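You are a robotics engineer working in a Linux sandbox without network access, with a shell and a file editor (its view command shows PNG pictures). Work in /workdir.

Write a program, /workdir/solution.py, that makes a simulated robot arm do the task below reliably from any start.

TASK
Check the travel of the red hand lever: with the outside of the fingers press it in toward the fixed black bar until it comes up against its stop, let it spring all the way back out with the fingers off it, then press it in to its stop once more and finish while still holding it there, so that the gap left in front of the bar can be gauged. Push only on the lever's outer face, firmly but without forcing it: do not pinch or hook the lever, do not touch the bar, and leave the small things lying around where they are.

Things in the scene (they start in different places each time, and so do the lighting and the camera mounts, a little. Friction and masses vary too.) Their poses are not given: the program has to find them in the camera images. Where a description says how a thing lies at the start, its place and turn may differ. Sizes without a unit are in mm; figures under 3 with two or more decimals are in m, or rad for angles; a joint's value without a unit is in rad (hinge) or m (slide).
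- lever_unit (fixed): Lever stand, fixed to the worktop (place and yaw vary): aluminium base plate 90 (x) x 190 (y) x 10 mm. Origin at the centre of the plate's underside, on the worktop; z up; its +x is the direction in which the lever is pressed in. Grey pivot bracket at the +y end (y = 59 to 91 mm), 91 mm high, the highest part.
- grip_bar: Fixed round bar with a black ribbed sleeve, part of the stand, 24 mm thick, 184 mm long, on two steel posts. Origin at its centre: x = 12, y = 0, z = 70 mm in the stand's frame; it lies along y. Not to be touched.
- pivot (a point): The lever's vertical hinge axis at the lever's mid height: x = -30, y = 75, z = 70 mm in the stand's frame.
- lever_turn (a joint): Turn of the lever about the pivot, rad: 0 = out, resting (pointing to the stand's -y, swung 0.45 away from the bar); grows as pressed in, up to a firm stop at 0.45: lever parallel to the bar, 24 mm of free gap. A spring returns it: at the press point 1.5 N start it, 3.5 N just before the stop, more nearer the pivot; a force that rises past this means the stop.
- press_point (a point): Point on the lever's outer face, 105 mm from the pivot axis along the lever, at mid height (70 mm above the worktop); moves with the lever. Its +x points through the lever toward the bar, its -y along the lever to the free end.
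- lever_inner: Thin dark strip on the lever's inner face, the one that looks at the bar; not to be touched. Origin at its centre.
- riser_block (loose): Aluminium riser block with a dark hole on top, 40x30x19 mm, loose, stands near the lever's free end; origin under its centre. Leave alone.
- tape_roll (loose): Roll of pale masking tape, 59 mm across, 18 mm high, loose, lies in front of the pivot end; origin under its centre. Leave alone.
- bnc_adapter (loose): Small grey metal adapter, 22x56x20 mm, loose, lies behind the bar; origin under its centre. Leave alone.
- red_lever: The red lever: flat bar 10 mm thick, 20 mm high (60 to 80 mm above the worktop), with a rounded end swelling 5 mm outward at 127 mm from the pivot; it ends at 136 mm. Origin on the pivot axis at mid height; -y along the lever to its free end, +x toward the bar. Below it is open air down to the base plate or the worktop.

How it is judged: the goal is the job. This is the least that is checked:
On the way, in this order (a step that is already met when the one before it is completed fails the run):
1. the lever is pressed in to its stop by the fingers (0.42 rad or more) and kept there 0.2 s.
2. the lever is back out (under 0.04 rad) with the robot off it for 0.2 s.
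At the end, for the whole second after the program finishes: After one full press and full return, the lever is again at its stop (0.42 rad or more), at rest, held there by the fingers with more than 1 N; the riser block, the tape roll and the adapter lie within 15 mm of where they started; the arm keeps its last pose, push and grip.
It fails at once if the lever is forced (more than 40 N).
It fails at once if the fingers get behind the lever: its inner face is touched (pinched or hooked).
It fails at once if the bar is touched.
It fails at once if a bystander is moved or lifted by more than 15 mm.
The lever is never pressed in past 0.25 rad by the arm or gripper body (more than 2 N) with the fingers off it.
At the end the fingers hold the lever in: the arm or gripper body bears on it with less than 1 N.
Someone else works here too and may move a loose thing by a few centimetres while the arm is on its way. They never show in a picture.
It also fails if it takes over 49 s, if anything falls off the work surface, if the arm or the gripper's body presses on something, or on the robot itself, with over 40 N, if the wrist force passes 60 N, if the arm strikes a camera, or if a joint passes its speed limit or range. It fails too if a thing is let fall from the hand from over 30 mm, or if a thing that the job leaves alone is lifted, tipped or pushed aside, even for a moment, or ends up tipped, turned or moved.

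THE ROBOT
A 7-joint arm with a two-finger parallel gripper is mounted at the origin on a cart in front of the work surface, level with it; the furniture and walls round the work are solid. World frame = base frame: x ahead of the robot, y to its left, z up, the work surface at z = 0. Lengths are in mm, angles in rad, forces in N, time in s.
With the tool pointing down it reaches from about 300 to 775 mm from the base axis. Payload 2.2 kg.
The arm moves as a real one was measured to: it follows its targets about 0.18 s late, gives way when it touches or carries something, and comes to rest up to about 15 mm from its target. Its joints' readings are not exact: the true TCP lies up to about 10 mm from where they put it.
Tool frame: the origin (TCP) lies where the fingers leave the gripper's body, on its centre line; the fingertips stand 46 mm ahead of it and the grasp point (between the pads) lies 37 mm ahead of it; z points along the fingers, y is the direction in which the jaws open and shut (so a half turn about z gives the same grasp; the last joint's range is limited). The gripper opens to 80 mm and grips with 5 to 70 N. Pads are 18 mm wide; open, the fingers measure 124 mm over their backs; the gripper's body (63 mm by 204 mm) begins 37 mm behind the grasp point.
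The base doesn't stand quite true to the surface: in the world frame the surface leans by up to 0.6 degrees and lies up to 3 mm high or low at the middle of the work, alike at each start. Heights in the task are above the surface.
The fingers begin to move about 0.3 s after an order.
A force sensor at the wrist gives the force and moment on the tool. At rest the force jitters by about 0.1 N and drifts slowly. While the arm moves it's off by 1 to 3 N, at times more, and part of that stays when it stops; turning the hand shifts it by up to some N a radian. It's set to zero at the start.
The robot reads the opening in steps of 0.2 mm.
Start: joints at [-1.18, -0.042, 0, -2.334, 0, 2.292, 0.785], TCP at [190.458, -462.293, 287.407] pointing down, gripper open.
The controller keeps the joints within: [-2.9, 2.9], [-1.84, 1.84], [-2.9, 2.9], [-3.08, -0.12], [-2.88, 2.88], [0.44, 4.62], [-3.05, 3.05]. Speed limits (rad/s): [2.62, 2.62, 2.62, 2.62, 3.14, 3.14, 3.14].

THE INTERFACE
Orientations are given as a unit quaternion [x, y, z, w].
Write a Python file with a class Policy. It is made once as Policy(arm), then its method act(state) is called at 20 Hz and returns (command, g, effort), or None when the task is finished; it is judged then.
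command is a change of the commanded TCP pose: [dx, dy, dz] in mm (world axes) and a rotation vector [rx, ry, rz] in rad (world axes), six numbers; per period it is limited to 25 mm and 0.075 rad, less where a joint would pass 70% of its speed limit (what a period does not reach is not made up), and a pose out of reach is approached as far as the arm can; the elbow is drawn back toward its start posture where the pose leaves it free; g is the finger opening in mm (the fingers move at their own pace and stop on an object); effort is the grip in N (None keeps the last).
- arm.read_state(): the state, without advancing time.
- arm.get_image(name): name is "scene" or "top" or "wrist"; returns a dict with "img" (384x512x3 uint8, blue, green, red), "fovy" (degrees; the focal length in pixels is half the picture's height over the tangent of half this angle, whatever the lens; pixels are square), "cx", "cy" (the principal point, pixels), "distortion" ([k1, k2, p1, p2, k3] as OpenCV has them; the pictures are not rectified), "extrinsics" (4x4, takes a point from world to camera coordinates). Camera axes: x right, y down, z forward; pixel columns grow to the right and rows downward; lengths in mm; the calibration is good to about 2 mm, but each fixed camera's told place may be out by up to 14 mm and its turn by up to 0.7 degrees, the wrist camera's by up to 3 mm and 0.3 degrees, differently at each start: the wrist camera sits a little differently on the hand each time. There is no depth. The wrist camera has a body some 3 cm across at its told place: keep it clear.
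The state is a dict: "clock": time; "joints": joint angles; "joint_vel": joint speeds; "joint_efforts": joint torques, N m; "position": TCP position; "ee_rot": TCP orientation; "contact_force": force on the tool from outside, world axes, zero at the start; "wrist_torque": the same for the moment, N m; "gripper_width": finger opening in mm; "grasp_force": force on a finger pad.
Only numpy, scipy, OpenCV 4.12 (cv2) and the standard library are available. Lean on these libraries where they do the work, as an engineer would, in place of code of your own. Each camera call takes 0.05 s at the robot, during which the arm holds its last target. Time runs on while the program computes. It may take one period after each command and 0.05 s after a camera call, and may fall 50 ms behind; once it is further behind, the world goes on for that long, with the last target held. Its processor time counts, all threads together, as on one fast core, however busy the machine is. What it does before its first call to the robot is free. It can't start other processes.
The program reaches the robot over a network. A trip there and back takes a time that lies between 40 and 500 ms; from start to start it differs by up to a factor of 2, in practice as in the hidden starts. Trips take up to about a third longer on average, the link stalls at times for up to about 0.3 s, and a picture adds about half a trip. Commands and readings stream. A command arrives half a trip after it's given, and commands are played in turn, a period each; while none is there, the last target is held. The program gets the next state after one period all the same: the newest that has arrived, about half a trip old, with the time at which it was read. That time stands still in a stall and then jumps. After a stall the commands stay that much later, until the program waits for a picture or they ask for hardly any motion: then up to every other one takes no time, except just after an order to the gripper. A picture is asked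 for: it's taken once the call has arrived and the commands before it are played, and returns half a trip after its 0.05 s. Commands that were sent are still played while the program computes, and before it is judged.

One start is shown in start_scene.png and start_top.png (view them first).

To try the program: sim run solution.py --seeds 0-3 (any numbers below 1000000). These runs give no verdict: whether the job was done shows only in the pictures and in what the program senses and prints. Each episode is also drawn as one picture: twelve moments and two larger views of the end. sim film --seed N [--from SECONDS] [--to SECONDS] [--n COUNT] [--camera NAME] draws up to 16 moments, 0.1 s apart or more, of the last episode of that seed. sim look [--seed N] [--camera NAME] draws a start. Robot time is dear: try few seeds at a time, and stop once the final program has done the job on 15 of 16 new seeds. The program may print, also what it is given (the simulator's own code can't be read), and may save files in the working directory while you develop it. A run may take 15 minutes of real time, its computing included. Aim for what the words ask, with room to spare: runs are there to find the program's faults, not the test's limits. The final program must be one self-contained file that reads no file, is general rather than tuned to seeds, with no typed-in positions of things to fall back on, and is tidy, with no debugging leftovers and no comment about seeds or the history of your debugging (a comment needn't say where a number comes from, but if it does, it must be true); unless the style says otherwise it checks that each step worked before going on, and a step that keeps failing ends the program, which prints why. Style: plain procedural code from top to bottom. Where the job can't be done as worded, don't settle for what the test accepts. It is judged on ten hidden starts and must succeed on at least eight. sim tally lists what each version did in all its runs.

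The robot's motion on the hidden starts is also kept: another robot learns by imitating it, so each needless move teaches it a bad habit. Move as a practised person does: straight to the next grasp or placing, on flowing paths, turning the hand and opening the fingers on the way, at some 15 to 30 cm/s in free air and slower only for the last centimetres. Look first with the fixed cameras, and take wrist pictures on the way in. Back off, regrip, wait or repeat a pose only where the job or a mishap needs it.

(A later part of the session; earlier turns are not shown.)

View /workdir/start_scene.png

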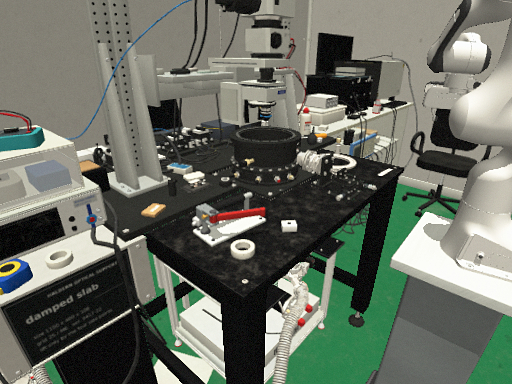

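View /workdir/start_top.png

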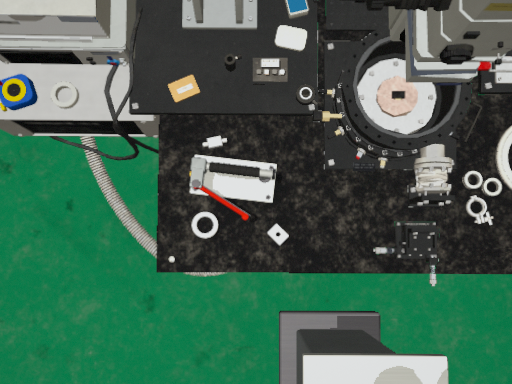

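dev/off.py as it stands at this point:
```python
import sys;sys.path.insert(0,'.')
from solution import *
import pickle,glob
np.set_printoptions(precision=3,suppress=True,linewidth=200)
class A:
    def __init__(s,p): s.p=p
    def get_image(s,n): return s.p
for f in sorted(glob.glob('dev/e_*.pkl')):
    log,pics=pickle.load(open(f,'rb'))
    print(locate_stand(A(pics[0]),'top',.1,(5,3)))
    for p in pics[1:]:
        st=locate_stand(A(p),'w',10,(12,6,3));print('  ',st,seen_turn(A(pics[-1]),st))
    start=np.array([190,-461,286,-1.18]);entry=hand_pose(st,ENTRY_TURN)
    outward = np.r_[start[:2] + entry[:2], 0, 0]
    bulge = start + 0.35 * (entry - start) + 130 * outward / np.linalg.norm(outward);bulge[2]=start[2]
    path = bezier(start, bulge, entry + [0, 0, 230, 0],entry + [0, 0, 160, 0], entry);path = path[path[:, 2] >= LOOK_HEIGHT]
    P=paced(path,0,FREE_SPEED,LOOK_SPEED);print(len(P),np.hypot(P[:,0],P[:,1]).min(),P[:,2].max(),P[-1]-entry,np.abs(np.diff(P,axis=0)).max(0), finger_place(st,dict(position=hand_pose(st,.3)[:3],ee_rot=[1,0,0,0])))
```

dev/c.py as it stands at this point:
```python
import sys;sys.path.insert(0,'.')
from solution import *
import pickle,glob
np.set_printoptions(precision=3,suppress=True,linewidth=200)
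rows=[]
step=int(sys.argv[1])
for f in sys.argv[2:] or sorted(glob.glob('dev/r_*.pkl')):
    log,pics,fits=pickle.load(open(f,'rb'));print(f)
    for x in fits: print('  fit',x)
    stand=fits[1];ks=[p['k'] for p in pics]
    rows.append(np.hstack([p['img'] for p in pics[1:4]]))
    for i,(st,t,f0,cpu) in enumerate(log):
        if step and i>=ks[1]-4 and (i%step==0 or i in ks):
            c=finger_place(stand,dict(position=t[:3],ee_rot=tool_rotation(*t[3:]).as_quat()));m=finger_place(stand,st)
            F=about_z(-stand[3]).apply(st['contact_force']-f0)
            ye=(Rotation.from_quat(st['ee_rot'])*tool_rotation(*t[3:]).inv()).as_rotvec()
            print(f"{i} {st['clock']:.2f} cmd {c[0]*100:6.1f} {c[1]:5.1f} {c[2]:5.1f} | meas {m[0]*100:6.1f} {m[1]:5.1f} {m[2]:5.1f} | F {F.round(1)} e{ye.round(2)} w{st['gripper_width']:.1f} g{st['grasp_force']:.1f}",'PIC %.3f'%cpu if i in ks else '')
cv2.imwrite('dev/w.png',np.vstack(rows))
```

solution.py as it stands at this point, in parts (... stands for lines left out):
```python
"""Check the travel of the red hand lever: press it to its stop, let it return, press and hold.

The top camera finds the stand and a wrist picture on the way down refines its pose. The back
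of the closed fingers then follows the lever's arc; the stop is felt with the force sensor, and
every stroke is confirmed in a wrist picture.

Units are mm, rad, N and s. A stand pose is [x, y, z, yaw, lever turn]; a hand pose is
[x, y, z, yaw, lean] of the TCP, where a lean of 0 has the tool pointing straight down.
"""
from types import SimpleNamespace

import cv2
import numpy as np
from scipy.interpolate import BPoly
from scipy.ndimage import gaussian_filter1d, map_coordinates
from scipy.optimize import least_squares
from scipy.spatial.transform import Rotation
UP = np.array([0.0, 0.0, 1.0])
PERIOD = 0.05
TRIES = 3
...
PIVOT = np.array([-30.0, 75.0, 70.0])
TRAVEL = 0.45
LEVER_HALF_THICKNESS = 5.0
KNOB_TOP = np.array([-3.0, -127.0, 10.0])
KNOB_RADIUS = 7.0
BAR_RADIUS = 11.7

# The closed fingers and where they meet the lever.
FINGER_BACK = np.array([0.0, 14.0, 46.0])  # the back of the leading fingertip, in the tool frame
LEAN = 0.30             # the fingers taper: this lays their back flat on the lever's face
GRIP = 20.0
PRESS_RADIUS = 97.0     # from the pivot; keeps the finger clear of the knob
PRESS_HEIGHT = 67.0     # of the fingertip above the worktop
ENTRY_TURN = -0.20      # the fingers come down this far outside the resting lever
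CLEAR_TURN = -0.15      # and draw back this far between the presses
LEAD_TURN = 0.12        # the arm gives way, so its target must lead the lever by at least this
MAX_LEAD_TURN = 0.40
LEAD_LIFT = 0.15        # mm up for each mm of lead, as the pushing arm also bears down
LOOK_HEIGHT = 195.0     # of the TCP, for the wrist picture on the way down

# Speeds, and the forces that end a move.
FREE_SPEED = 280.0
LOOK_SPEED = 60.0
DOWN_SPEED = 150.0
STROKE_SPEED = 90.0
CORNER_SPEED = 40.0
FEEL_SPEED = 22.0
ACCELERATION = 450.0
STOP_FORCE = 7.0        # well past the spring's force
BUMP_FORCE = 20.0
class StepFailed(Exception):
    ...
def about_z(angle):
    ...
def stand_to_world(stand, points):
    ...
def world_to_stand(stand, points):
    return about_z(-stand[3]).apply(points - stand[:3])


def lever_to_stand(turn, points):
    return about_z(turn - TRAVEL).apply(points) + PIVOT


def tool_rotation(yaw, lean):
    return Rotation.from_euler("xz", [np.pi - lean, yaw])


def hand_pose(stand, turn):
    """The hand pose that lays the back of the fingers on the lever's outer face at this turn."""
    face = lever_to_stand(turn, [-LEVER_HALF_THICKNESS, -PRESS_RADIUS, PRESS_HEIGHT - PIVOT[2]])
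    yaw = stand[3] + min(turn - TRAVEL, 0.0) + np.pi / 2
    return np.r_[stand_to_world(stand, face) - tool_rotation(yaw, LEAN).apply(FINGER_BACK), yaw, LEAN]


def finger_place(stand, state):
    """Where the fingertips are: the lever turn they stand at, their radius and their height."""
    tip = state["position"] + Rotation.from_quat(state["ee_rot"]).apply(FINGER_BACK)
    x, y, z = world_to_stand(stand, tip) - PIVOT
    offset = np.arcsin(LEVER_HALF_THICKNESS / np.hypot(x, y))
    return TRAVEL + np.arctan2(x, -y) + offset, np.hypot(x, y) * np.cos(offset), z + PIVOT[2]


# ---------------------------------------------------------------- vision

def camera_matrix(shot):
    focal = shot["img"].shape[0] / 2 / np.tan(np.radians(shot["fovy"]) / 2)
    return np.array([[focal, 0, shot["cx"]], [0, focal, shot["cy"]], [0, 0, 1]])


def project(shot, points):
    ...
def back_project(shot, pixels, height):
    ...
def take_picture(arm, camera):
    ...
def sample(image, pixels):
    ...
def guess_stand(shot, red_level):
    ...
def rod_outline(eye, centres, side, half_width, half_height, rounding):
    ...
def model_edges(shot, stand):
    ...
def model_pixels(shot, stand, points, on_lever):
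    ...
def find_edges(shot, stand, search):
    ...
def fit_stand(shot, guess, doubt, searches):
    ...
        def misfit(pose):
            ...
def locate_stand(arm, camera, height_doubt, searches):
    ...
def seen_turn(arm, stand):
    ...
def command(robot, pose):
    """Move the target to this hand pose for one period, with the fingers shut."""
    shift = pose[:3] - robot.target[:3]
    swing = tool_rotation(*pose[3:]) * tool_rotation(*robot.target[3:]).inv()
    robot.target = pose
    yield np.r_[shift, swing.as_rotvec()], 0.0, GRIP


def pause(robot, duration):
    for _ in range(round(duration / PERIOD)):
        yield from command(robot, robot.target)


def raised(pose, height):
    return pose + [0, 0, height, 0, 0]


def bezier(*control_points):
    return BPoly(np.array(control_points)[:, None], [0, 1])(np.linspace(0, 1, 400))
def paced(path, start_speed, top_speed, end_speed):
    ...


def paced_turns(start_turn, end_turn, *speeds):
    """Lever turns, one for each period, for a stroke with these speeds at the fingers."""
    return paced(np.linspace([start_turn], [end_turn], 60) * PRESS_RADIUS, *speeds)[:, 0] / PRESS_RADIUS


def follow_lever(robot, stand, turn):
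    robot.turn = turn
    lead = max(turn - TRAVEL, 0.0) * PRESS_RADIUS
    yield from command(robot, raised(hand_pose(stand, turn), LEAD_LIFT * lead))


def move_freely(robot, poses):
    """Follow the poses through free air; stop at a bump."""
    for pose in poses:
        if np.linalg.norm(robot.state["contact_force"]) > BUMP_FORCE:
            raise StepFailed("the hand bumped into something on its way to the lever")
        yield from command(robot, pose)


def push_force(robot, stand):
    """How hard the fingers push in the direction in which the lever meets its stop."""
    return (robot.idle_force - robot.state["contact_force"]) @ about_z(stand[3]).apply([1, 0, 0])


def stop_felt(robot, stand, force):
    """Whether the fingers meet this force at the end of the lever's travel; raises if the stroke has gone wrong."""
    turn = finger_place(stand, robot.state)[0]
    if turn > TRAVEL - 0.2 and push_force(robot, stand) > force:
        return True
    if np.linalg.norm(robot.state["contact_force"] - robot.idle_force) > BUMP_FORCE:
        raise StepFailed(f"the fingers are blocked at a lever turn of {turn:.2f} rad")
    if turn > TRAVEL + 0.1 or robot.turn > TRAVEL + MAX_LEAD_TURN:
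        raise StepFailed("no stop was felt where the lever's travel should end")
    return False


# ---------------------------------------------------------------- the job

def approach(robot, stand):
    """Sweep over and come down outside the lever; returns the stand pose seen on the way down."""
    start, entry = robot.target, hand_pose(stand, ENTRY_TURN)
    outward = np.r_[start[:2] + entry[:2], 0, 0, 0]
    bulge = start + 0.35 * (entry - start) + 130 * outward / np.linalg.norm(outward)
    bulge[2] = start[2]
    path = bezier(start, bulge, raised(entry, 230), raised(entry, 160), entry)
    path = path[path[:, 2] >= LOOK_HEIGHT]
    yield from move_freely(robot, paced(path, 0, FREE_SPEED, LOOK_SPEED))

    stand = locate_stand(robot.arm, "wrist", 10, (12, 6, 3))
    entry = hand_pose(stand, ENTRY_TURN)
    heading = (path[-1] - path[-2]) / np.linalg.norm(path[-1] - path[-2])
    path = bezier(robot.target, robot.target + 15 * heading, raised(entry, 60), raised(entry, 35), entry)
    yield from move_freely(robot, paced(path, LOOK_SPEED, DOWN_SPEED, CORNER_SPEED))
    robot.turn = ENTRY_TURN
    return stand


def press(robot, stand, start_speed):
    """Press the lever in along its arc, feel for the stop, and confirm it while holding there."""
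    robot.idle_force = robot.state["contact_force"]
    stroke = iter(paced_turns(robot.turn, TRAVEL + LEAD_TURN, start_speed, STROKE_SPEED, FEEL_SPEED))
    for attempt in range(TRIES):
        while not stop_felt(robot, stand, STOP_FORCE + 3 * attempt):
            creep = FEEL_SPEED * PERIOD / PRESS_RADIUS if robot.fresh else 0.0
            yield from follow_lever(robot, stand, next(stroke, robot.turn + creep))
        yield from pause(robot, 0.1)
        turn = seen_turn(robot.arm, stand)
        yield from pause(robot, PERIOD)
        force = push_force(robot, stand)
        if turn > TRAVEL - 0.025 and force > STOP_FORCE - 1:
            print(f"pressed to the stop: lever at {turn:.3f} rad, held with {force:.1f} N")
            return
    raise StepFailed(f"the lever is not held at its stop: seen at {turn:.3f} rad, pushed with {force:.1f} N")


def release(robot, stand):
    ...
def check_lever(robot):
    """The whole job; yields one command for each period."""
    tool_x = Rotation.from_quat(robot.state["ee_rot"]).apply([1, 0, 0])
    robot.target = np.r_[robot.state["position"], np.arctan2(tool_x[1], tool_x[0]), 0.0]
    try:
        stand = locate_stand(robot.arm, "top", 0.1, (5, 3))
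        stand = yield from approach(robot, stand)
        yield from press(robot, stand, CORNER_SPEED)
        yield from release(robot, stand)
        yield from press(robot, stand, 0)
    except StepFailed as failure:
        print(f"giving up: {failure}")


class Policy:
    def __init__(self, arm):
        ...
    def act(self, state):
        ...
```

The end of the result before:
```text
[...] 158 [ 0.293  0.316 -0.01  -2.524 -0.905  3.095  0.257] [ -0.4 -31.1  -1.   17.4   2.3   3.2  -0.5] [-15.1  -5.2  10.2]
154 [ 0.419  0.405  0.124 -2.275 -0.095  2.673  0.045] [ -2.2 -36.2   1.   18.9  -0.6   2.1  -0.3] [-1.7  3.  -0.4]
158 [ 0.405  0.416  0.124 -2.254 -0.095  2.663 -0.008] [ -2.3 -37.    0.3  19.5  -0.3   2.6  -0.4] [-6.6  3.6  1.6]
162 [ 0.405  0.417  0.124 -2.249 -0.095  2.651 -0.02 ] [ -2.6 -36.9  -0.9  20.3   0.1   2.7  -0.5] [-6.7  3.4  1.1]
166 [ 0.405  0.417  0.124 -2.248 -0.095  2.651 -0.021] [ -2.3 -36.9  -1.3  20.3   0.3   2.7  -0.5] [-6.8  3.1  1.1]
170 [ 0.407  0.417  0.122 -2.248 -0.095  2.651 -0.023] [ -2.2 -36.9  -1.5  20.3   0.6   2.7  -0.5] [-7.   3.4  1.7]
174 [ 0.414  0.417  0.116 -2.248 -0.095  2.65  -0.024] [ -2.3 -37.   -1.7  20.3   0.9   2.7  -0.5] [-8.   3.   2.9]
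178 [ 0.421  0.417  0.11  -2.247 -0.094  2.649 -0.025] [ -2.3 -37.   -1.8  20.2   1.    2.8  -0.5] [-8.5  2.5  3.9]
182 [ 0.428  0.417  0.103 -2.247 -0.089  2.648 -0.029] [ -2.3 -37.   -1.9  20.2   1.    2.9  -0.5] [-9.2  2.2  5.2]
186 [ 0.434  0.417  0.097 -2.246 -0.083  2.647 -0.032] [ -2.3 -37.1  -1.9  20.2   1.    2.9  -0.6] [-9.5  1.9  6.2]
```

```bash
cd /workdir; cp solution.py dev/v3_lean.py; python3 - <<'E'
s=open('solution.py').read()
def rep(a,b):
    global s
    assert s.count(a)==1,a
    s=s.replace(a,b)
rep("""[x, y, z, yaw, lean] of the TCP, where a lean of 0 has the tool pointing straight down.""","""[x, y, z, yaw] of the TCP with the tool pointing down.""")
rep('''FINGER_BACK = np.array([0.0, 14.0, 46.0])  # the back of the leading fingertip, in the tool frame
LEAN = 0.30             # the fingers taper: this lays their back flat on the lever's face
''','''FINGER_LENGTH = 46.0
FINGER_BACK = 17.0      # from the tool's centre line to the finger's back, where it meets the lever
''')
rep("PRESS_HEIGHT = 67.0     # of the fingertip above the worktop","TIP_HEIGHT = 64.0       # above the worktop\nMAX_TIP_HEIGHT = 77.0   # any higher and the fingers could ride over the lever")
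i=s.index("def tool_rotation(");j=s.index("# ---------------------------------------------------------------- vision")
s=s[:i]+'''def hand_pose(stand, turn):
    """The hand pose that lays the back of the fingers on the lever's outer face at this turn."""
    tcp = [-LEVER_HALF_THICKNESS - FINGER_BACK, -PRESS_RADIUS, TIP_HEIGHT + FINGER_LENGTH - PIVOT[2]]
    yaw = stand[3] + min(turn - TRAVEL, 0.0) + np.pi / 2
    return np.r_[stand_to_world(stand, lever_to_stand(turn, tcp)), yaw]


def finger_place(stand, state):
    """The lever turn at which the fingers stand, and the height of their tips above the worktop."""
    tip = state["position"] + Rotation.from_quat(state["ee_rot"]).apply(FINGER_LENGTH * UP)
    x, y, z = world_to_stand(stand, tip) - PIVOT
    offset = np.arcsin(min((LEVER_HALF_THICKNESS + FINGER_BACK) / np.hypot(x, y), 1.0))
    return TRAVEL + np.arctan2(x, -y) + offset, z + PIVOT[2]


'''+s[j:]
rep('''    shift = pose[:3] - robot.target[:3]
    swing = tool_rotation(*pose[3:]) * tool_rotation(*robot.target[3:]).inv()
    robot.target = pose
    yield np.r_[shift, swing.as_rotvec()], 0.0, GRIP
''','''    step = pose - robot.target
    robot.target = pose
    yield np.r_[step[:3], step[3] * UP], 0.0, GRIP
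''')
rep("np.r_[start[:2] + entry[:2], 0, 0, 0]","np.r_[start[:2] + entry[:2], 0, 0]")
rep("pose + [0, 0, height, 0, 0]","pose + [0, 0, height, 0]")
rep("np.arctan2(tool_x[1], tool_x[0]), 0.0]","np.arctan2(tool_x[1], tool_x[0])]")
rep("LEAD_TURN = 0.12 ","LEAD_TURN = 0.11 ")
rep("ENTRY_TURN = -0.20","ENTRY_TURN = -0.18")
rep("CLEAR_TURN = -0.15","CLEAR_TURN = -0.14")
rep('''def raised(''','''def halt(robot, reason):
    """Bring the target back to where the arm is, so that it stops pushing, and fail the step."""
    for pose in np.linspace(robot.target, np.r_[robot.state["position"], robot.target[3]], 6)[1:]:
        yield from command(robot, pose)
    raise StepFailed(reason)


def raised(''')
rep('''raise StepFailed("the hand bumped into something on its way to the lever")''','''yield from halt(robot, "the hand bumped into something on its way to the lever")''')
i=s.index("def stop_felt(");j=s.index("# ---------------------------------------------------------------- the job")
s=s[:i]+'''def push_to_stop(robot, stand, stroke, force):
    """Follow the stroke's turns, then creep on, until this force is met near the end of the travel."""
    while True:
        turn, height = finger_place(stand, robot.state)
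        if turn > TRAVEL - 0.2 and push_force(robot, stand) > force:
            return
        if turn > 0 and height > MAX_TIP_HEIGHT:
            yield from halt(robot, f"the fingertips are too high for the lever, at {height:.0f} mm")
        if np.linalg.norm(robot.state["contact_force"] - robot.idle_force) > BUMP_FORCE:
            yield from halt(robot, f"the fingers are blocked at a lever turn of {turn:.2f} rad")
        if turn > TRAVEL + 0.1 or robot.turn > TRAVEL + MAX_LEAD_TURN:
            yield from halt(robot, "no stop was felt where the lever's travel should end")
        creep = FEEL_SPEED * PERIOD / PRESS_RADIUS if robot.fresh else 0.0  # never feel on stale readings
        yield from follow_lever(robot, stand, next(stroke, robot.turn + creep))


'''+s[j:]
rep('''        while not stop_felt(robot, stand, STOP_FORCE + 3 * attempt):
            creep = FEEL_SPEED * PERIOD / PRESS_RADIUS if robot.fresh else 0.0
            yield from follow_lever(robot, stand, next(stroke, robot.turn + creep))
''','''        yield from push_to_stop(robot, stand, stroke, STOP_FORCE + 3 * attempt)
''')
rep('''def follow_lever(robot, stand, turn):
''','''def follow_lever(robot, stand, turn):
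    """Move the target to this turn on the lever's arc for one period."""
''')
rep("gap > 4:","gap > 3:")
open('solution.py','w').write(s)
t=open('dev/c.py').read()
t=t.replace("ee_rot=tool_rotation(*t[3:]).as_quat()","ee_rot=[1,0,0,0]").replace("tool_rotation(*t[3:])","(about_z(t[3])*Rotation.from_euler('x',np.pi))")
t=t.replace("rows=[]","""rows=[]
_fp=finger_place
def finger_place(stand,st):
    a,h=_fp(stand,st);tip=st['position']+Rotation.from_quat(st['ee_rot']).apply(46*UP)
    return a,np.sqrt(np.sum((world_to_stand(stand,tip)-PIVOT)[:2]**2)-22**2),h
""")
open('dev/c.py','w').write(t)
E
mkdir -p dev/lean; mv dev/r_*.pkl dev/lean; cat solution.py dev/logtail.py > dev/logged.py; sim run dev/logged.py --seeds 17-20; python3 dev/c.py 6 | grep -v fit
```

```bash
cd /workdir; cat > dev/rob.py <<'E'
import sys;sys.path.insert(0,'.')
from solution import *
import pickle,glob,collections
np.set_printoptions(precision=2,suppress=True,linewidth=200)
rng=np.random.default_rng(0)
class A:
    def __init__(s,p): s.p=p
    def get_image(s,n): return s.p
def aug(p,kind,centre):
    im=np.float32(p['img'])
    if kind=='dark': im*=0.5
    if kind=='bright': im*=1.7
    if kind=='veil': im=im*.8+50
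    if kind=='warm': im*=[.75,.9,1.1]
    if kind=='cool': im*=[1.15,1,.8]
    if kind=='blur': im=cv2.blur(im,(3,7)) if p['name']=='wrist' else cv2.blur(im,(2,2))
    if kind=='glare':
        v,u=np.mgrid[:384,:512];c=centre+rng.normal(0,20,2);im+=110*np.exp(-((u-c[0])**2+(v-c[1])**2)/2/45**2)[...,None]
    return dict(p,img=np.uint8(np.clip(im+rng.normal(0,3,im.shape),0,255)))
F=sorted(glob.glob('dev/r_*.pkl')+[f for f in glob.glob('dev/old/r_*.pkl') if f[-9:-4] not in('25589','26225')])
for kind in ['none','dark','bright','veil','warm','cool','blur','glare']:
    bad=collections.Counter();E=[];T=[];Tp=[]
    for f in F:
        log,pics,fits=pickle.load(open(f,'rb'))
        ref=locate_stand(A(pics[1]),'',10,(12,6,3));top=locate_stand(A(pics[0]),'',.1,(5,3))
        c=lambda p:project(p,hand_pose(ref,.1)[None,:3]-[0,0,40])[0]
        try: Tp.append(hand_pose(locate_stand(A(aug(pics[0],kind,c(pics[0]))),'',.1,(5,3)),0)-hand_pose(top,0))
        except StepFailed: bad['top']+=1
        try:
            st=locate_stand(A(aug(pics[1],kind,c(pics[1]))),'',10,(12,6,3));E.append(np.maximum(abs(hand_pose(st,0)-hand_pose(ref,0)),abs(hand_pose(st,.45)-hand_pose(ref,.45))))
        except StepFailed: bad['wrist']+=1;st=ref
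        T.append([seen_turn(A(aug(p,kind,c(p))),st) for p in pics[2:5]])
    T=np.array(T);print(kind,len(F),dict(bad),'top',np.abs(Tp).max(0),'wrist',np.max(E,0),'nan',np.isnan(T).sum(0),'turn',np.nanmin(T,0).round(3).tolist(),np.nanmax(T,0).round(3).tolist())
E
python3 dev/rob.py
```

```text
seed 17: ran (11.58 s)
  peaks (forces smoothed over 0.04 s; joint_speed as a share of its limit): {'wrist_N': 14.16, 'joint_speed': 0.42}
  printed:
    pressed to the stop: lever at 0.448 rad, held with 9.9 N
    sprung back: lever at -0.006 rad, fingers 11 mm off it
    pressed to the stop: lever at 0.446 rad, held with 7.3 N
    done at 8.675
    1.5 s later 0.4482428639004028 9.581671222508595
    /workdir/dev/r_28638.pkl
seed 18: ran (12.29 s)
  peaks (forces smoothed over 0.04 s; joint_speed as a share of its limit): {'wrist_N': 12.65, 'joint_speed': 0.43}
  printed:
    pressed to the stop: lever at 0.448 rad, held with 9.8 N
    sprung back: lever at -0.002 rad, fingers 13 mm off it
    pressed to the stop: lever at 0.448 rad, held with 8.7 N
    done at 9.4
    1.5 s later 0.4495546407659745 11.324122351561707
    /workdir/dev/r_28954.pkl
seed 19: ran (12.65 s)
  peaks (forces smoothed over 0.04 s; joint_speed as a share of its limit): {'wrist_N': 14.32, 'joint_speed': 0.43}
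  printed:
    pressed to the stop: lever at 0.448 rad, held with 10.0 N
    sprung back: lever at -0.006 rad, fingers 12 mm off it
    pressed to the stop: lever at 0.448 rad, held with 9.2 N
    done at 9.7333
    1.5 s later 0.4496488784382588 11.206396950037082
    /workdir/dev/r_28193.pkl
seed 20: ran (12.05 s)
  peaks (forces smoothed over 0.04 s; joint_speed as a share of its limit): {'wrist_N': 13.33, 'joint_speed': 0.4}
  printed:
    pressed to the stop: lever at 0.451 rad, held with 10.9 N
    sprung back: lever at -0.003 rad, fingers 12 mm off it
    pressed to the stop: lever at 0.451 rad, held with 8.7 N
    done at 9.1667
    1.5 s later 0.4530016641246567 11.200096829382014
    /workdir/dev/r_24380.pkl
seed 17 drawn, picture: /workdir/pics/film_25_17.png
seed 18 drawn, picture: /workdir/pics/film_25_18.png
seed 19 drawn, picture: /workdir/pics/film_25_19.png
seed 20 drawn, picture: /workdir/pics/film_25_20.png
4 run
dev/r_24380.pkl
66 3.40 cmd  -21.5 120.7 148.1 | meas  -19.2 172.9 209.4 | F [-1.6 -2.4  1.1] e[-0.01 -0.01 -0.17] w0.5 g0.0 
68 3.50 cmd  -21.8 118.7 141.5 | meas  -22.0 155.1 194.6 | F [-1.9 -2.3 -0.1] e[-0.01 -0.01 -0.11] w0.5 g0.0 PIC 0.023
72 3.98 cmd  -20.1 105.5 121.6 | meas  -26.1 128.1 140.9 | F [-0.7 -2.4 -0. ] e[ 0.    0.02 -0.02] w0.5 g0.0 
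78 4.27 cmd  -18.0  97.1  80.1 | meas  -24.9 115.8 125.3 | F [-0.8 -2.7  0. ] e[-0.  0.  0.] w0.5 g0.0 
84 4.57 cmd  -11.7  97.0  64.0 | meas  -23.9 107.2  81.9 | F [-0.3  0.3 -0.6] e[ 0.    0.01 -0.05] w0.5 g0.0 
90 4.87 cmd   15.7  97.0  64.0 | meas  -17.7 104.3  62.4 | F [-2.  -1.5 -1.3] e[-0.    0.01 -0.26] w0.5 g0.0 
96 5.17 cmd   43.0  97.0  64.0 | meas    7.6 100.0  65.8 | F [-2.3 -1.   0.2] e[ 0.01 -0.   -0.28] w0.5 g1.2 
102 5.47 cmd   58.3  97.0  65.9 | meas   30.8 100.4  66.1 | F [-5.3 -1.9  0.9] e[ 0.    0.   -0.06] w0.5 g1.7 
108 5.77 cmd   65.1  97.0  66.9 | meas   44.9  99.2  66.1 | F [-6.2 -1.5  2.1] e[-0.    0.   -0.02] w0.5 g3.0 
111 5.92 cmd   65.1  97.0  66.9 | meas   45.1  99.3  66.2 | F [-9.1 -2.3  2. ] e[-0.01  0.01 -0.01] w0.5 g4.1 PIC 0.020
114 6.20 cmd   60.2  97.0  66.2 | meas   45.3  99.4  66.2 | F [-11.2  -2.4   5.1] e[-0.01  0.01 -0.01] w0.5 g5.5 
120 6.51 cmd   25.5  97.0  64.0 | meas   44.8  99.4  66.1 | F [-7.6 -3.7  7. ] e[-0.01  0.02  0.18] w0.5 g4.0 
126 6.80 cmd   -9.1  97.0  64.0 | meas   27.6  97.7  62.9 | F [-4.1 -4.4  3.2] e[-0.01  0.02  0.34] w0.5 g2.0 
132 7.11 cmd  -14.0  97.0  64.0 | meas   -9.8  94.2  57.7 | F [-2.7 -1.5 -1.7] e[-0.01  0.02  0.09] w0.5 g0.0 
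134 7.20 cmd  -14.0  97.0  64.0 | meas  -13.8  93.8  57.3 | F [-1.1 -1.7 -0.6] e[-0.01  0.02  0.05] w0.5 g0.0 PIC 0.019
138 7.53 cmd   -5.4  97.0  64.0 | meas  -10.6  96.2  57.1 | F [ 0.3 -0.3  0.2] e[-0.01  0.01 -0.06] w0.5 g0.0 
144 7.83 cmd   21.2  97.0  64.0 | meas   -7.8  97.6  57.4 | F [0.  1.3 0.4] e[-0.01  0.01 -0.25] w0.5 g0.0 
150 8.12 cmd   47.9  97.0  64.4 | meas   12.5 101.2  62.6 | F [-2.3  0.8 -0.6] e[ 0.    0.   -0.24] w0.5 g1.0 
156 8.43 cmd   59.4  97.0  66.1 | meas   34.2 101.1  62.9 | F [-2.8 -0.6 -0.2] e[-0.    0.01 -0.05] w0.5 g1.6 
162 8.72 cmd   66.2  97.0  67.1 | meas   44.1 100.1  62.9 | F [-6.3 -1.2  1.4] e[-0.    0.01 -0.02] w0.5 g3.5 
167 8.97 cmd   68.5  97.0  67.4 | meas   44.2 100.3  63.1 | F [-8.1 -0.4  0.8] e[-0.01  0.02 -0.02] w0.5 g4.2 PIC 0.017
168 9.17 cmd   68.5  97.0  67.4 | meas   44.3 100.3  63.2 | F [-8.7 -0.9  1.1] e[-0.01  0.03 -0.02] w0.5 g4.6 
174 9.46 cmd   68.5  97.0  67.4 | meas   44.3 100.4  63.2 | F [-8.9 -0.8  2.1] e[-0.01  0.02 -0.01] w0.5 g4.9 
180 9.76 cmd   68.5  97.0  67.4 | meas   44.3 100.4  63.1 | F [-9.9 -0.7  3.3] e[-0.02  0.02 -0.01] w0.5 g5.4 
186 10.06 cmd   68.5  97.0  67.4 | meas   44.4 100.5  63.1 | F [-10.3  -1.    4.1] e[-0.02  0.02 -0.01] w0.5 g5.9 
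192 10.37 cmd   68.5  97.0  67.4 | meas   44.4 100.5  63.1 | F [-10.7  -1.2   4.9] e[-0.02  0.02 -0.01] w0.5 g6.2 
dev/r_28193.pkl
72 3.71 cmd  -19.3  93.4 160.2 | meas   -5.0 172.0 223.7 | F [-1.2  1.4  0.3] e[-0.01 -0.01 -0.2 ] w0.5 g0.0 
76 3.91 cmd  -22.1  89.0 143.9 | meas  -15.1 130.2 199.1 | F [-0.4  0.  -0.9] e[-0.01 -0.   -0.09] w0.5 g0.0 PIC 0.029
78 4.28 cmd  -21.7  89.8 134.2 | meas  -25.5 101.1 146.4 | F [-0.9  0.2 -1.7] e[-0.    0.02 -0.01] w0.5 g0.0 
84 4.59 cmd  -18.2  96.5  93.2 | meas  -23.4  97.7 134.6 | F [-0.5  0.9  1.6] e[-0.    0.01 -0.02] w0.5 g0.0 
90 4.89 cmd  -18.0  97.0  64.0 | meas  -19.0  99.5  94.9 | F [-0.9 -0.5 -0.3] e[-0.    0.01 -0.01] w0.5 g0.0 
96 5.19 cmd    6.5  97.0  64.0 | meas  -19.5 103.1  62.1 | F [ 0.5  1.  -0.6] e[-0.01  0.02 -0.24] w0.5 g0.0 
102 5.49 cmd   33.9  97.0  64.0 | meas    0.0 102.8  64.0 | F [ 0.2  1.6 -0. ] e[-0.    0.01 -0.29] w0.5 g0.7 
108 5.79 cmd   56.0  97.0  65.6 | meas   24.2 103.5  64.4 | F [-2.9  1.3  2.1] e[ 0.    0.   -0.13] w0.5 g1.6 
114 6.09 cmd   62.8  97.0  66.6 | meas   42.4 102.4  64.6 | F [-2.5 -0.   0.9] e[-0.    0.   -0.02] w0.5 g2.1 
120 6.39 cmd   68.5  97.0  67.4 | meas   44.2 102.5  64.7 | F [-7.3 -0.3  3. ] e[-0.01  0.01 -0.01] w0.5 g4.5 
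122 6.49 cmd   68.5  97.0  67.4 | meas   44.2 102.6  64.8 | F [-8.5 -0.   3.2] e[-0.01  0.01 -0.01] w0.5 g5.0 PIC 0.019
126 6.85 cmd   59.3  97.0  66.1 | meas   44.4 102.6  64.8 | F [-10.4  -0.9   5.8] e[-0.02  0.02 -0.01] w0.5 g6.3 
132 7.15 cmd   20.3  97.0  64.0 | meas   43.5 102.6  64.7 | F [-3.5 -2.3  6.8] e[-0.02  0.02  0.24] w0.5 g3.0 
138 7.45 cmd  -11.7  97.0  64.0 | meas   21.7  98.1  60.2 | F [-2.1 -2.3  6.5] e[-0.01  0.02  0.32] w0.5 g2.6 
144 7.75 cmd  -14.0  97.0  64.0 | meas  -14.9  94.8  58.3 | F [ 0.4  1.3 -0.2] e[-0.01  0.01  0.07] w0.5 g0.0 
145 7.80 cmd  -14.0  97.0  64.0 | meas  -16.5  94.6  58.0 | F [0.2 1.3 0.3] e[-0.01  0.01  0.06] w0.5 g0.0 PIC 0.017
150 8.19 cmd   -1.0  97.0  64.0 | meas  -10.8  95.5  57.8 | F [0.1 0.6 0.2] e[-0.01  0.01 -0.1 ] w0.5 g0.0 
156 8.49 cmd   25.7  97.0  64.0 | meas   -3.7  97.5  57.8 | F [-0.4  2.8  0.2] e[-0.01  0.01 -0.27] w0.5 g1.1 
162 8.79 cmd   51.7  97.0  65.0 | meas   17.2 101.2  61.7 | F [-2.2  1.7 -1.2] e[-0.    0.01 -0.21] w0.5 g1.1 
168 9.09 cmd   60.5  97.0  66.3 | meas   38.0 100.9  62.3 | F [-3.6 -0.  -1. ] e[ 0.    0.01 -0.04] w0.5 g1.7 
174 9.39 cmd   67.3  97.0  67.3 | meas   43.4 100.6  62.5 | F [-6.2  0.6 -0.4] e[-0.    0.01 -0.02] w0.5 g3.0 
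177 9.54 cmd   67.3  97.0  67.3 | meas   43.5 100.7  62.6 | F [-8.2  0.2  0.4] e[-0.01  0.02 -0.01] w0.5 g4.1 PIC 0.016
180 9.83 cmd   67.3  97.0  67.3 | meas   43.5 100.8  62.7 | F [-9.3  0.5  1. ] e[-0.01  0.02 -0.01] w0.5 g4.7 
186 10.13 cmd   67.3  97.0  67.3 | meas   43.6 100.9  62.7 | F [-9.7  0.   1.6] e[-0.01  0.02 -0.01] w0.5 g4.8 
192 10.43 cmd   67.3  97.0  67.3 | meas   43.6 100.9  62.6 | F [-10.1  -0.2   2.5] e[-0.01  0.02 -0.01] w0.5 g5.3 
198 10.73 cmd   67.3  97.0  67.3 | meas   43.7 100.9  62.6 | F [-10.6  -0.4   3.3] e[-0.02  0.02 -0.01] w0.5 g5.7 
204 11.03 cmd   67.3  97.0  67.3 | meas   43.7 100.9  62.6 | F [-11.   -0.5   3.8] e[-0.02  0.02 -0.01] w0.5 g6.0 
dev/r_28638.pkl
60 3.10 cmd  -36.1 113.5 158.7 | meas  -25.6 151.1 207.0 | F [1.  3.  0.9] e[-0.01 -0.02 -0.13] w0.5 g0.0 
64 3.30 cmd  -38.6 109.8 142.0 | meas  -35.6 129.5 175.2 | F [-0.1 -0.  -1.4] e[-0.01 -0.01 -0.05] w0.5 g0.0 PIC 0.028
66 3.53 cmd  -35.1 106.0 133.2 | meas  -40.0 121.5 146.5 | F [-0.8  0.3 -1.2] e[-0.    0.01 -0.01] w0.5 g0.0 
72 3.83 cmd  -19.2  97.4  94.3 | meas  -35.6 115.3 135.7 | F [-0.1 -0.7  1.2] e[-0.    0.   -0.01] w0.5 g0.0 
78 4.13 cmd  -18.0  97.0  64.0 | meas  -21.8 108.5  99.8 | F [ 0.6 -0.7 -0.6] e[-0.   -0.    0.01] w0.5 g0.0 
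84 4.43 cmd    6.5  97.0  64.0 | meas  -20.9 106.7  64.8 | F [-0.2  0.4 -0.3] e[-0.    0.02 -0.22] w0.5 g0.0 
90 4.73 cmd   33.9  97.0  64.0 | meas   -1.0 100.3  66.2 | F [-0.6  1.7 -1.2] e[ 0.    0.   -0.29] w0.5 g0.9 
96 5.03 cmd   56.0  97.0  65.6 | meas   22.5 100.8  66.2 | F [-2.9 -0.2  0.9] e[ 0.   -0.   -0.13] w0.5 g1.7 
102 5.33 cmd   62.8  97.0  66.6 | meas   41.8  99.4  66.4 | F [-4.1  0.7  1.5] e[ 0.    0.   -0.03] w0.5 g2.2 
105 5.48 cmd   62.8  97.0  66.6 | meas   42.7  99.4  66.3 | F [-8.4  0.5  4.7] e[-0.    0.01 -0.02] w0.5 g4.7 PIC 0.021
108 5.77 cmd   58.1  97.0  65.9 | meas   42.8  99.6  66.3 | F [-10.3   0.3   7. ] e[-0.01  0.01 -0.01] w0.5 g5.8 
114 5.92 cmd   24.4  97.0  64.0 | meas   42.8  99.6  66.2 | F [-10.6  -0.4   9.3] e[-0.01  0.01  0.2 ] w0.5 g6.2 
120 6.37 cmd   -9.3  97.0  64.0 | meas   39.4  99.2  65.5 | F [-2.1 -1.1  6. ] e[-0.01  0.02  0.48] w0.5 g2.7 
126 6.67 cmd  -14.0  97.0  64.0 | meas    4.0  96.1  58.7 | F [-3.4 -0.9  2.4] e[-0.01  0.02  0.2 ] w0.5 g1.2 
128 6.77 cmd  -14.0  97.0  64.0 | meas   -7.4  95.8  58.0 | F [-1.7 -0.1 -0.8] e[-0.01  0.02  0.12] w0.5 g0.0 PIC 0.018
132 7.24 cmd   -5.4  97.0  64.0 | meas  -10.7  96.4  57.8 | F [ 0.5 -0.1  0.5] e[-0.01  0.02 -0.06] w0.5 g0.0 
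138 7.54 cmd   21.2  97.0  64.0 | meas   -7.8  97.7  58.0 | F [ 0.7  1.6 -0.7] e[-0.01  0.01 -0.25] w0.5 g0.0 
144 7.84 cmd   47.9  97.0  64.4 | meas   12.8 101.2  62.6 | F [-0.1  0.5 -3.2] e[-0.    0.   -0.25] w0.5 g1.0 
150 8.14 cmd   59.4  97.0  66.1 | meas   33.7 101.0  63.2 | F [-2.  -0.7 -0.4] e[ 0.    0.01 -0.05] w0.5 g1.6 
156 8.44 cmd   63.9  97.0  66.8 | meas   41.7 100.3  63.3 | F [-6.9  0.1  0.9] e[-0.    0.02 -0.02] w0.5 g3.6 
157 8.49 cmd   63.9  97.0  66.8 | meas   41.7 100.3  63.3 | F [-6.7  0.4  0.5] e[-0.    0.02 -0.02] w0.5 g3.6 PIC 0.023
162 8.88 cmd   63.9  97.0  66.8 | meas   41.8 100.4  63.4 | F [-7.3  0.3  1.3] e[-0.01  0.02 -0.02] w0.5 g4.0 
168 9.18 cmd   63.9  97.0  66.8 | meas   41.8 100.4  63.4 | F [-7.8 -0.   1.8] e[-0.01  0.02 -0.01] w0.5 g4.2 
174 9.47 cmd   63.9  97.0  66.8 | meas   41.9 100.5  63.3 | F [-8.4 -0.2  3.2] e[-0.01  0.02 -0.01] w0.5 g4.7 
180 9.78 cmd   63.9  97.0  66.8 | meas   41.9 100.5  63.3 | F [-9.1 -0.3  4. ] e[-0.01  0.02 -0.01] w0.5 g5.1 
186 10.07 cmd   63.9  97.0  66.8 | meas   42.0 100.5  63.3 | F [-9.3 -0.3  5. ] e[-0.01  0.02 -0.01] w0.5 g5.5 
dev/r_28954.pkl
72 3.70 cmd  -24.8  96.6 144.4 | meas    0.5 151.5 213.0 | F [-0.  -0.5 -0.8] e[-0.01 -0.01 -0.12] w0.5 g0.0 
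73 3.74 cmd  -25.3  96.1 141.0 | meas   -2.6 143.7 207.8 | F [ 0.7 -1.  -0.2] e[-0.01 -0.01 -0.1 ] w0.5 g0.0 PIC 0.030
78 4.35 cmd  -19.7  96.5 109.7 | meas  -24.7 105.7 138.5 | F [ 0.8 -1.5  0.4] e[-0.    0.02 -0.01] w0.5 g0.0 
84 4.64 cmd  -18.0  97.0  70.1 | meas  -19.6 102.8 112.8 | F [ 1.9 -0.7  0.8] e[-0.    0.01  0.  ] w0.5 g0.0 
90 4.94 cmd   -2.6  97.0  64.0 | meas  -17.7 106.0  69.1 | F [-0.   0.7 -0.1] e[-0.    0.02 -0.14] w0.5 g0.0 
96 5.24 cmd   24.8  97.0  64.0 | meas   -8.1 104.7  62.2 | F [-0.1  1.7 -0.1] e[-0.01  0.01 -0.28] w0.5 g0.0 
102 5.55 cmd   51.5  97.0  64.9 | meas   17.6 103.7  63.8 | F [-2.4  0.2  0.9] e[ 0.    0.01 -0.21] w0.5 g1.3 
108 5.85 cmd   60.5  97.0  66.3 | meas   39.2 103.2  64.0 | F [-4.2  0.5  1.5] e[ 0.    0.   -0.03] w0.5 g1.8 
114 6.15 cmd   63.9  97.0  66.8 | meas   44.5 102.9  64.0 | F [-7.9 -0.1  2.8] e[-0.    0.01 -0.01] w0.5 g3.9 PIC 0.019
120 6.58 cmd   44.9  97.0  64.0 | meas   44.7 102.9  63.9 | F [-9.4 -2.7  7.6] e[-0.01  0.01 -0.01] w0.5 g5.5 
126 6.88 cmd    5.1  97.0  64.0 | meas   39.3 101.8  62.8 | F [-2.3 -2.5  3.5] e[-0.01  0.02  0.34] w0.5 g2.3 
132 7.18 cmd  -14.0  97.0  64.0 | meas   -0.3  97.1  58.1 | F [-2.1  1.3  0.5] e[-0.01  0.02  0.2 ] w0.5 g0.7 
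137 7.42 cmd  -14.0  97.0  64.0 | meas  -16.9  95.9  57.6 | F [-0.9  1.2  0.7] e[-0.01  0.01  0.05] w0.5 g0.0 PIC 0.018
138 7.59 cmd  -13.2  97.0  64.0 | meas  -13.4  95.6  57.5 | F [0. 0. 0.] e[-0.01  0.01  0.02] w0.5 g0.0 
144 7.89 cmd    7.9  97.0  64.0 | meas  -10.5  95.5  57.4 | F [-0.3  0.3  0.3] e[-0.01  0.01 -0.19] w0.5 g0.0 
150 8.20 cmd   34.6  97.0  64.0 | meas    5.9  96.7  57.7 | F [-1.9  3.1  1.3] e[-0.01  0.01 -0.26] w0.5 g1.1 
156 8.49 cmd   56.0  97.0  65.6 | meas   26.8 100.1  60.5 | F [-1.8  1.5 -3.2] e[ 0.    0.01 -0.11] w0.5 g1.3 
162 8.80 cmd   62.8  97.0  66.6 | meas   42.7 100.2  62.4 | F [-3.5  0.5 -0.5] e[ 0.    0.01 -0.02] w0.5 g1.9 
168 9.10 cmd   67.3  97.0  67.3 | meas   44.1 100.3  62.6 | F [-7.5  0.3  0.2] e[-0.    0.01 -0.01] w0.5 g3.5 
170 9.19 cmd   67.3  97.0  67.3 | meas   44.2 100.4  62.6 | F [-8.   0.1 -0.3] e[-0.    0.01 -0.01] w0.5 g3.8 PIC 0.017
174 9.54 cmd   67.3  97.0  67.3 | meas   44.3 100.5  62.7 | F [-8.8  0.9  0.4] e[-0.    0.02 -0.01] w0.5 g4.2 
180 9.85 cmd   67.3  97.0  67.3 | meas   44.3 100.5  62.6 | F [-9.6  0.7  1.9] e[-0.01  0.02 -0.  ] w0.5 g4.7 
186 10.15 cmd   67.3  97.0  67.3 | meas   44.4 100.6  62.5 | F [-10.2  -0.2   3.2] e[-0.01  0.02 -0.  ] w0.5 g5.2 
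192 10.44 cmd   67.3  97.0  67.3 | meas   44.4 100.5  62.5 | F [-10.7  -0.6   4.2] e[-0.01  0.02 -0.  ] w0.5 g5.6 
198 10.74 cmd   67.3  97.0  67.3 | meas   44.5 100.5  62.5 | F [-11.2  -0.7   4.9] e[-0.01  0.02 -0.01] w0.5 g5.9
```

```text
none 8 {} top [0.04 0.16 0.   0.  ] wrist [0.04 0.05 0.13 0.  ] nan [0 0 0] turn [0.446, -0.006, 0.446] [0.454, -0.001, 0.453]
dark 8 {'wrist': 1} top [0.18 0.24 0.   0.  ] wrist [0.16 0.39 0.7  0.  ] nan [2 0 1] turn [0.443, -0.009, 0.444] [0.453, -0.004, 0.453]
bright 8 {'top': 2} top [0.58 0.77 0.   0.  ] wrist [0.69 1.1  1.8  0.01] nan [0 0 0] turn [0.446, -0.005, 0.446] [0.456, 0.001, 0.456]
veil 8 {'top': 3} top [0.08 0.28 0.   0.  ] wrist [0.14 0.38 0.79 0.  ] nan [0 0 0] turn [0.446, -0.009, 0.444] [0.453, -0.004, 0.453]
warm 8 {} top [0.2  0.22 0.   0.  ] wrist [0.09 0.2  0.35 0.  ] nan [0 0 0] turn [0.446, -0.006, 0.445] [0.454, -0.001, 0.453]
cool 8 {} top [0.21 0.44 0.   0.  ] wrist [0.16 0.28 0.7  0.  ] nan [0 0 0] turn [0.446, -0.008, 0.445] [0.453, -0.003, 0.453]
blur 8 {} top [1.26 1.38 0.   0.  ] wrist [0.31 0.87 1.68 0.  ] nan [0 0 0] turn [0.446, -0.006, 0.445] [0.454, -0.001, 0.454]
glare 8 {'top': 6} top [0.39 0.51 0.   0.01] wrist [0.07 0.17 0.37 0.  ] nan [0 0 0] turn [0.447, -0.007, 0.446] [0.454, -0.003, 0.453]
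```

```bash
cd /workdir; cat > dev/rob2.py <<'E'
exec(open('dev/rob.py').read().split("for kind in")[0])
ims=[]
for kind in ['none','bright','veil','glare']:
  for f in F:
    log,pics,fits=pickle.load(open(f,'rb'));top=fits[0]
    c=project(pics[0],hand_pose(top,.1)[None,:3]-[0,0,40])[0]
    sh=take_picture(A(aug(pics[0],kind,c)),'')
    out=[]
    for lv in (.7,.5,.35):
        g=guess_stand(sh,lv)
        if g is None: out.append('noguess');continue
        r=fit_stand(sh,g,[30,30,.1,.3,1e-3],(5,3));out.append(((g-top)[[0,1,3]].round(1).tolist(),r is not None))
    print(kind,out,np.percentile(sh['pale'],[5,50,95]))
    u,v=np.int32(c);ims.append(np.hstack([sh['img'][v-70:v+50,u-80:u+60],np.uint8(np.repeat(sh['red'][v-70:v+50,u-80:u+60,None],3,2)*255)]))
cv2.imwrite('dev/z.png',np.hstack([np.vstack(ims[i*len(F):(i+1)*len(F)]) for i in range(4)]))
E
python3 dev/rob2.py
```

View /workdir/dev/z.png

```text
none [([-1.6, 0.4, -0.0], True), ([-1.9, 0.5, -0.0], True), ([-2.2, 0.1, -0.0], True)] [0.08 0.24 1.27]
none [([-1.2, -0.6, -0.0], True), ([-1.5, -1.0, -0.0], True), ([-1.6, -0.9, -0.0], True)] [0.12 0.31 1.26]
none [([-1.8, -1.7, -0.0], True), ([-1.9, -2.1, -0.0], True), ([-1.7, -3.3, -0.0], True)] [0.13 0.26 1.22]
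none [([-2.3, -1.8, -0.0], True), ([-2.3, -0.5, -0.0], True), ([-2.9, -1.7, -0.0], True)] [0.13 0.29 1.23]
none [([-1.6, -0.5, -0.0], True), ([-2.1, 0.1, -0.0], True), ([-2.1, 0.1, -0.0], True)] [0.14 0.28 1.24]
none [([-1.3, -0.4, -0.0], True), ([-1.1, -0.5, -0.0], True), ([-1.8, -0.7, -0.0], True)] [0.12 0.28 1.24]
none [([-1.4, -0.9, -0.0], True), ([-1.4, -0.9, -0.0], True), ([-1.5, -0.9, -0.0], True)] [0.1  0.25 1.22]
none [([-2.3, -1.7, -0.0], True), ([-2.3, -1.7, -0.0], True), ([-2.3, -1.6, -0.0], True)] [0.13 0.26 1.23]
bright [([-1.6, 0.4, -0.0], True), ([-2.4, -0.1, -0.0], True), ([-2.4, 0.2, -0.0], True)] [0.14 0.41 1.3 ]
bright [([-126.3, 4.6, 3.1], False), ([-125.3, 6.3, 3.1], False), ([-122.5, 15.4, 3.1], False)] [0.21 0.54 1.3 ]
bright [([-1.8, -1.7, -0.0], True), ([-2.0, -1.6, -0.0], True), ([-2.1, -2.0, -0.0], True)] [0.23 0.44 1.3 ]
bright [([-2.4, -1.8, -0.0], True), ([-2.8, -1.5, -0.0], True), ([-2.8, -1.5, -0.0], True)] [0.22 0.49 1.3 ]
bright [([-1.7, -0.9, -0.0], True), ([-1.7, -0.8, -0.0], True), ([-2.1, 0.1, -0.0], True)] [0.26 0.48 1.3 ]
bright [([-126.1, 5.3, 3.1], False), ([-125.8, 6.1, 3.1], False), ([-122.3, 16.3, 3.1], False)] [0.21 0.49 1.3 ]
bright [([-1.4, -0.9, -0.0], True), ([-1.4, -0.9, -0.0], True), ([-1.8, -0.1, -0.0], True)] [0.17 0.43 1.3 ]
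bright [([-2.3, -1.7, -0.0], True), ([-2.3, -1.7, -0.0], True), ([-2.3, -1.7, -0.0], True)] [0.23 0.44 1.3 ]
veil [([-1.5, 0.4, -0.0], True), ([-1.5, 0.2, -0.0], True), ([-1.6, 0.4, -0.0], True)] [0.38 0.5  1.3 ]
veil [([-125.9, 4.3, 3.1], False), ([-125.7, 4.6, 3.1], False), ([-125.4, 6.2, 3.1], False)] [0.41 0.56 1.3 ]
veil [([-1.9, -0.8, -0.0], True), ([-2.2, -1.0, 0.0], True), ([-2.2, -1.1, 0.0], True)] [0.41 0.52 1.29]
veil [([-125.2, 20.1, 3.1], False), ([-119.3, 32.0, 3.1], False), ([-119.4, 31.9, 3.1], False)] [0.41 0.54 1.3 ]
veil [([-1.4, 1.4, -0.0], True), ([-1.5, -0.3, -0.0], True), ([-2.0, 0.7, 0.0], True)] [0.43 0.54 1.3 ]
veil [([-126.5, 3.8, 3.1], False), ([-126.1, 5.3, 3.1], False), ([-126.0, 5.6, 3.1], False)] [0.41 0.54 1.3 ]
veil [([-1.0, -0.7, -0.0], True), ([-1.0, -0.2, -0.0], True), ([-1.4, -0.9, -0.0], True)] [0.39 0.51 1.29]
veil [([-1.5, -1.2, -0.0], True), ([-1.6, -0.8, -0.0], True), ([-2.3, -1.7, -0.0], True)] [0.41 0.52 1.29]
glare [([-120.0, 40.3, 3.1], False), ([-120.0, 40.6, 3.1], False), ([-119.3, 41.6, 3.1], False)] [0.09 0.29 1.29]
glare ['noguess', ([-126.2, 4.4, 3.1], False), ([-125.9, 4.6, 3.1], False)] [0.13 0.34 1.28]
glare [([-1.5, -1.1, -0.0], True), ([-2.0, -0.7, -0.0], True), ([-2.2, -1.1, 0.0], True)] [0.13 0.31 1.23]
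glare ['noguess', ([-124.3, 22.4, 3.1], False), ([-119.3, 32.0, 3.1], False)] [0.13 0.33 1.26]
glare [([-125.7, -17.6, 3.1], False), ([-125.2, -16.5, 3.1], False), ([-124.9, -14.1, 3.1], False)] [0.16 0.32 1.27]
glare ['noguess', ([-126.6, 4.1, 3.1], False), ([-126.0, 5.5, 3.1], False)] [0.12 0.32 1.26]
glare [([-126.6, 1.3, 3.1], False), ([-126.2, 3.0, 3.1], False), ([-123.7, 10.6, 3.1], False)] [0.11 0.3  1.23]
glare [([-122.6, 33.5, 3.1], False), ([-115.2, 44.4, 3.1], False), ([-115.2, 44.4, 3.1], False)] [0.14 0.31 1.24]
```

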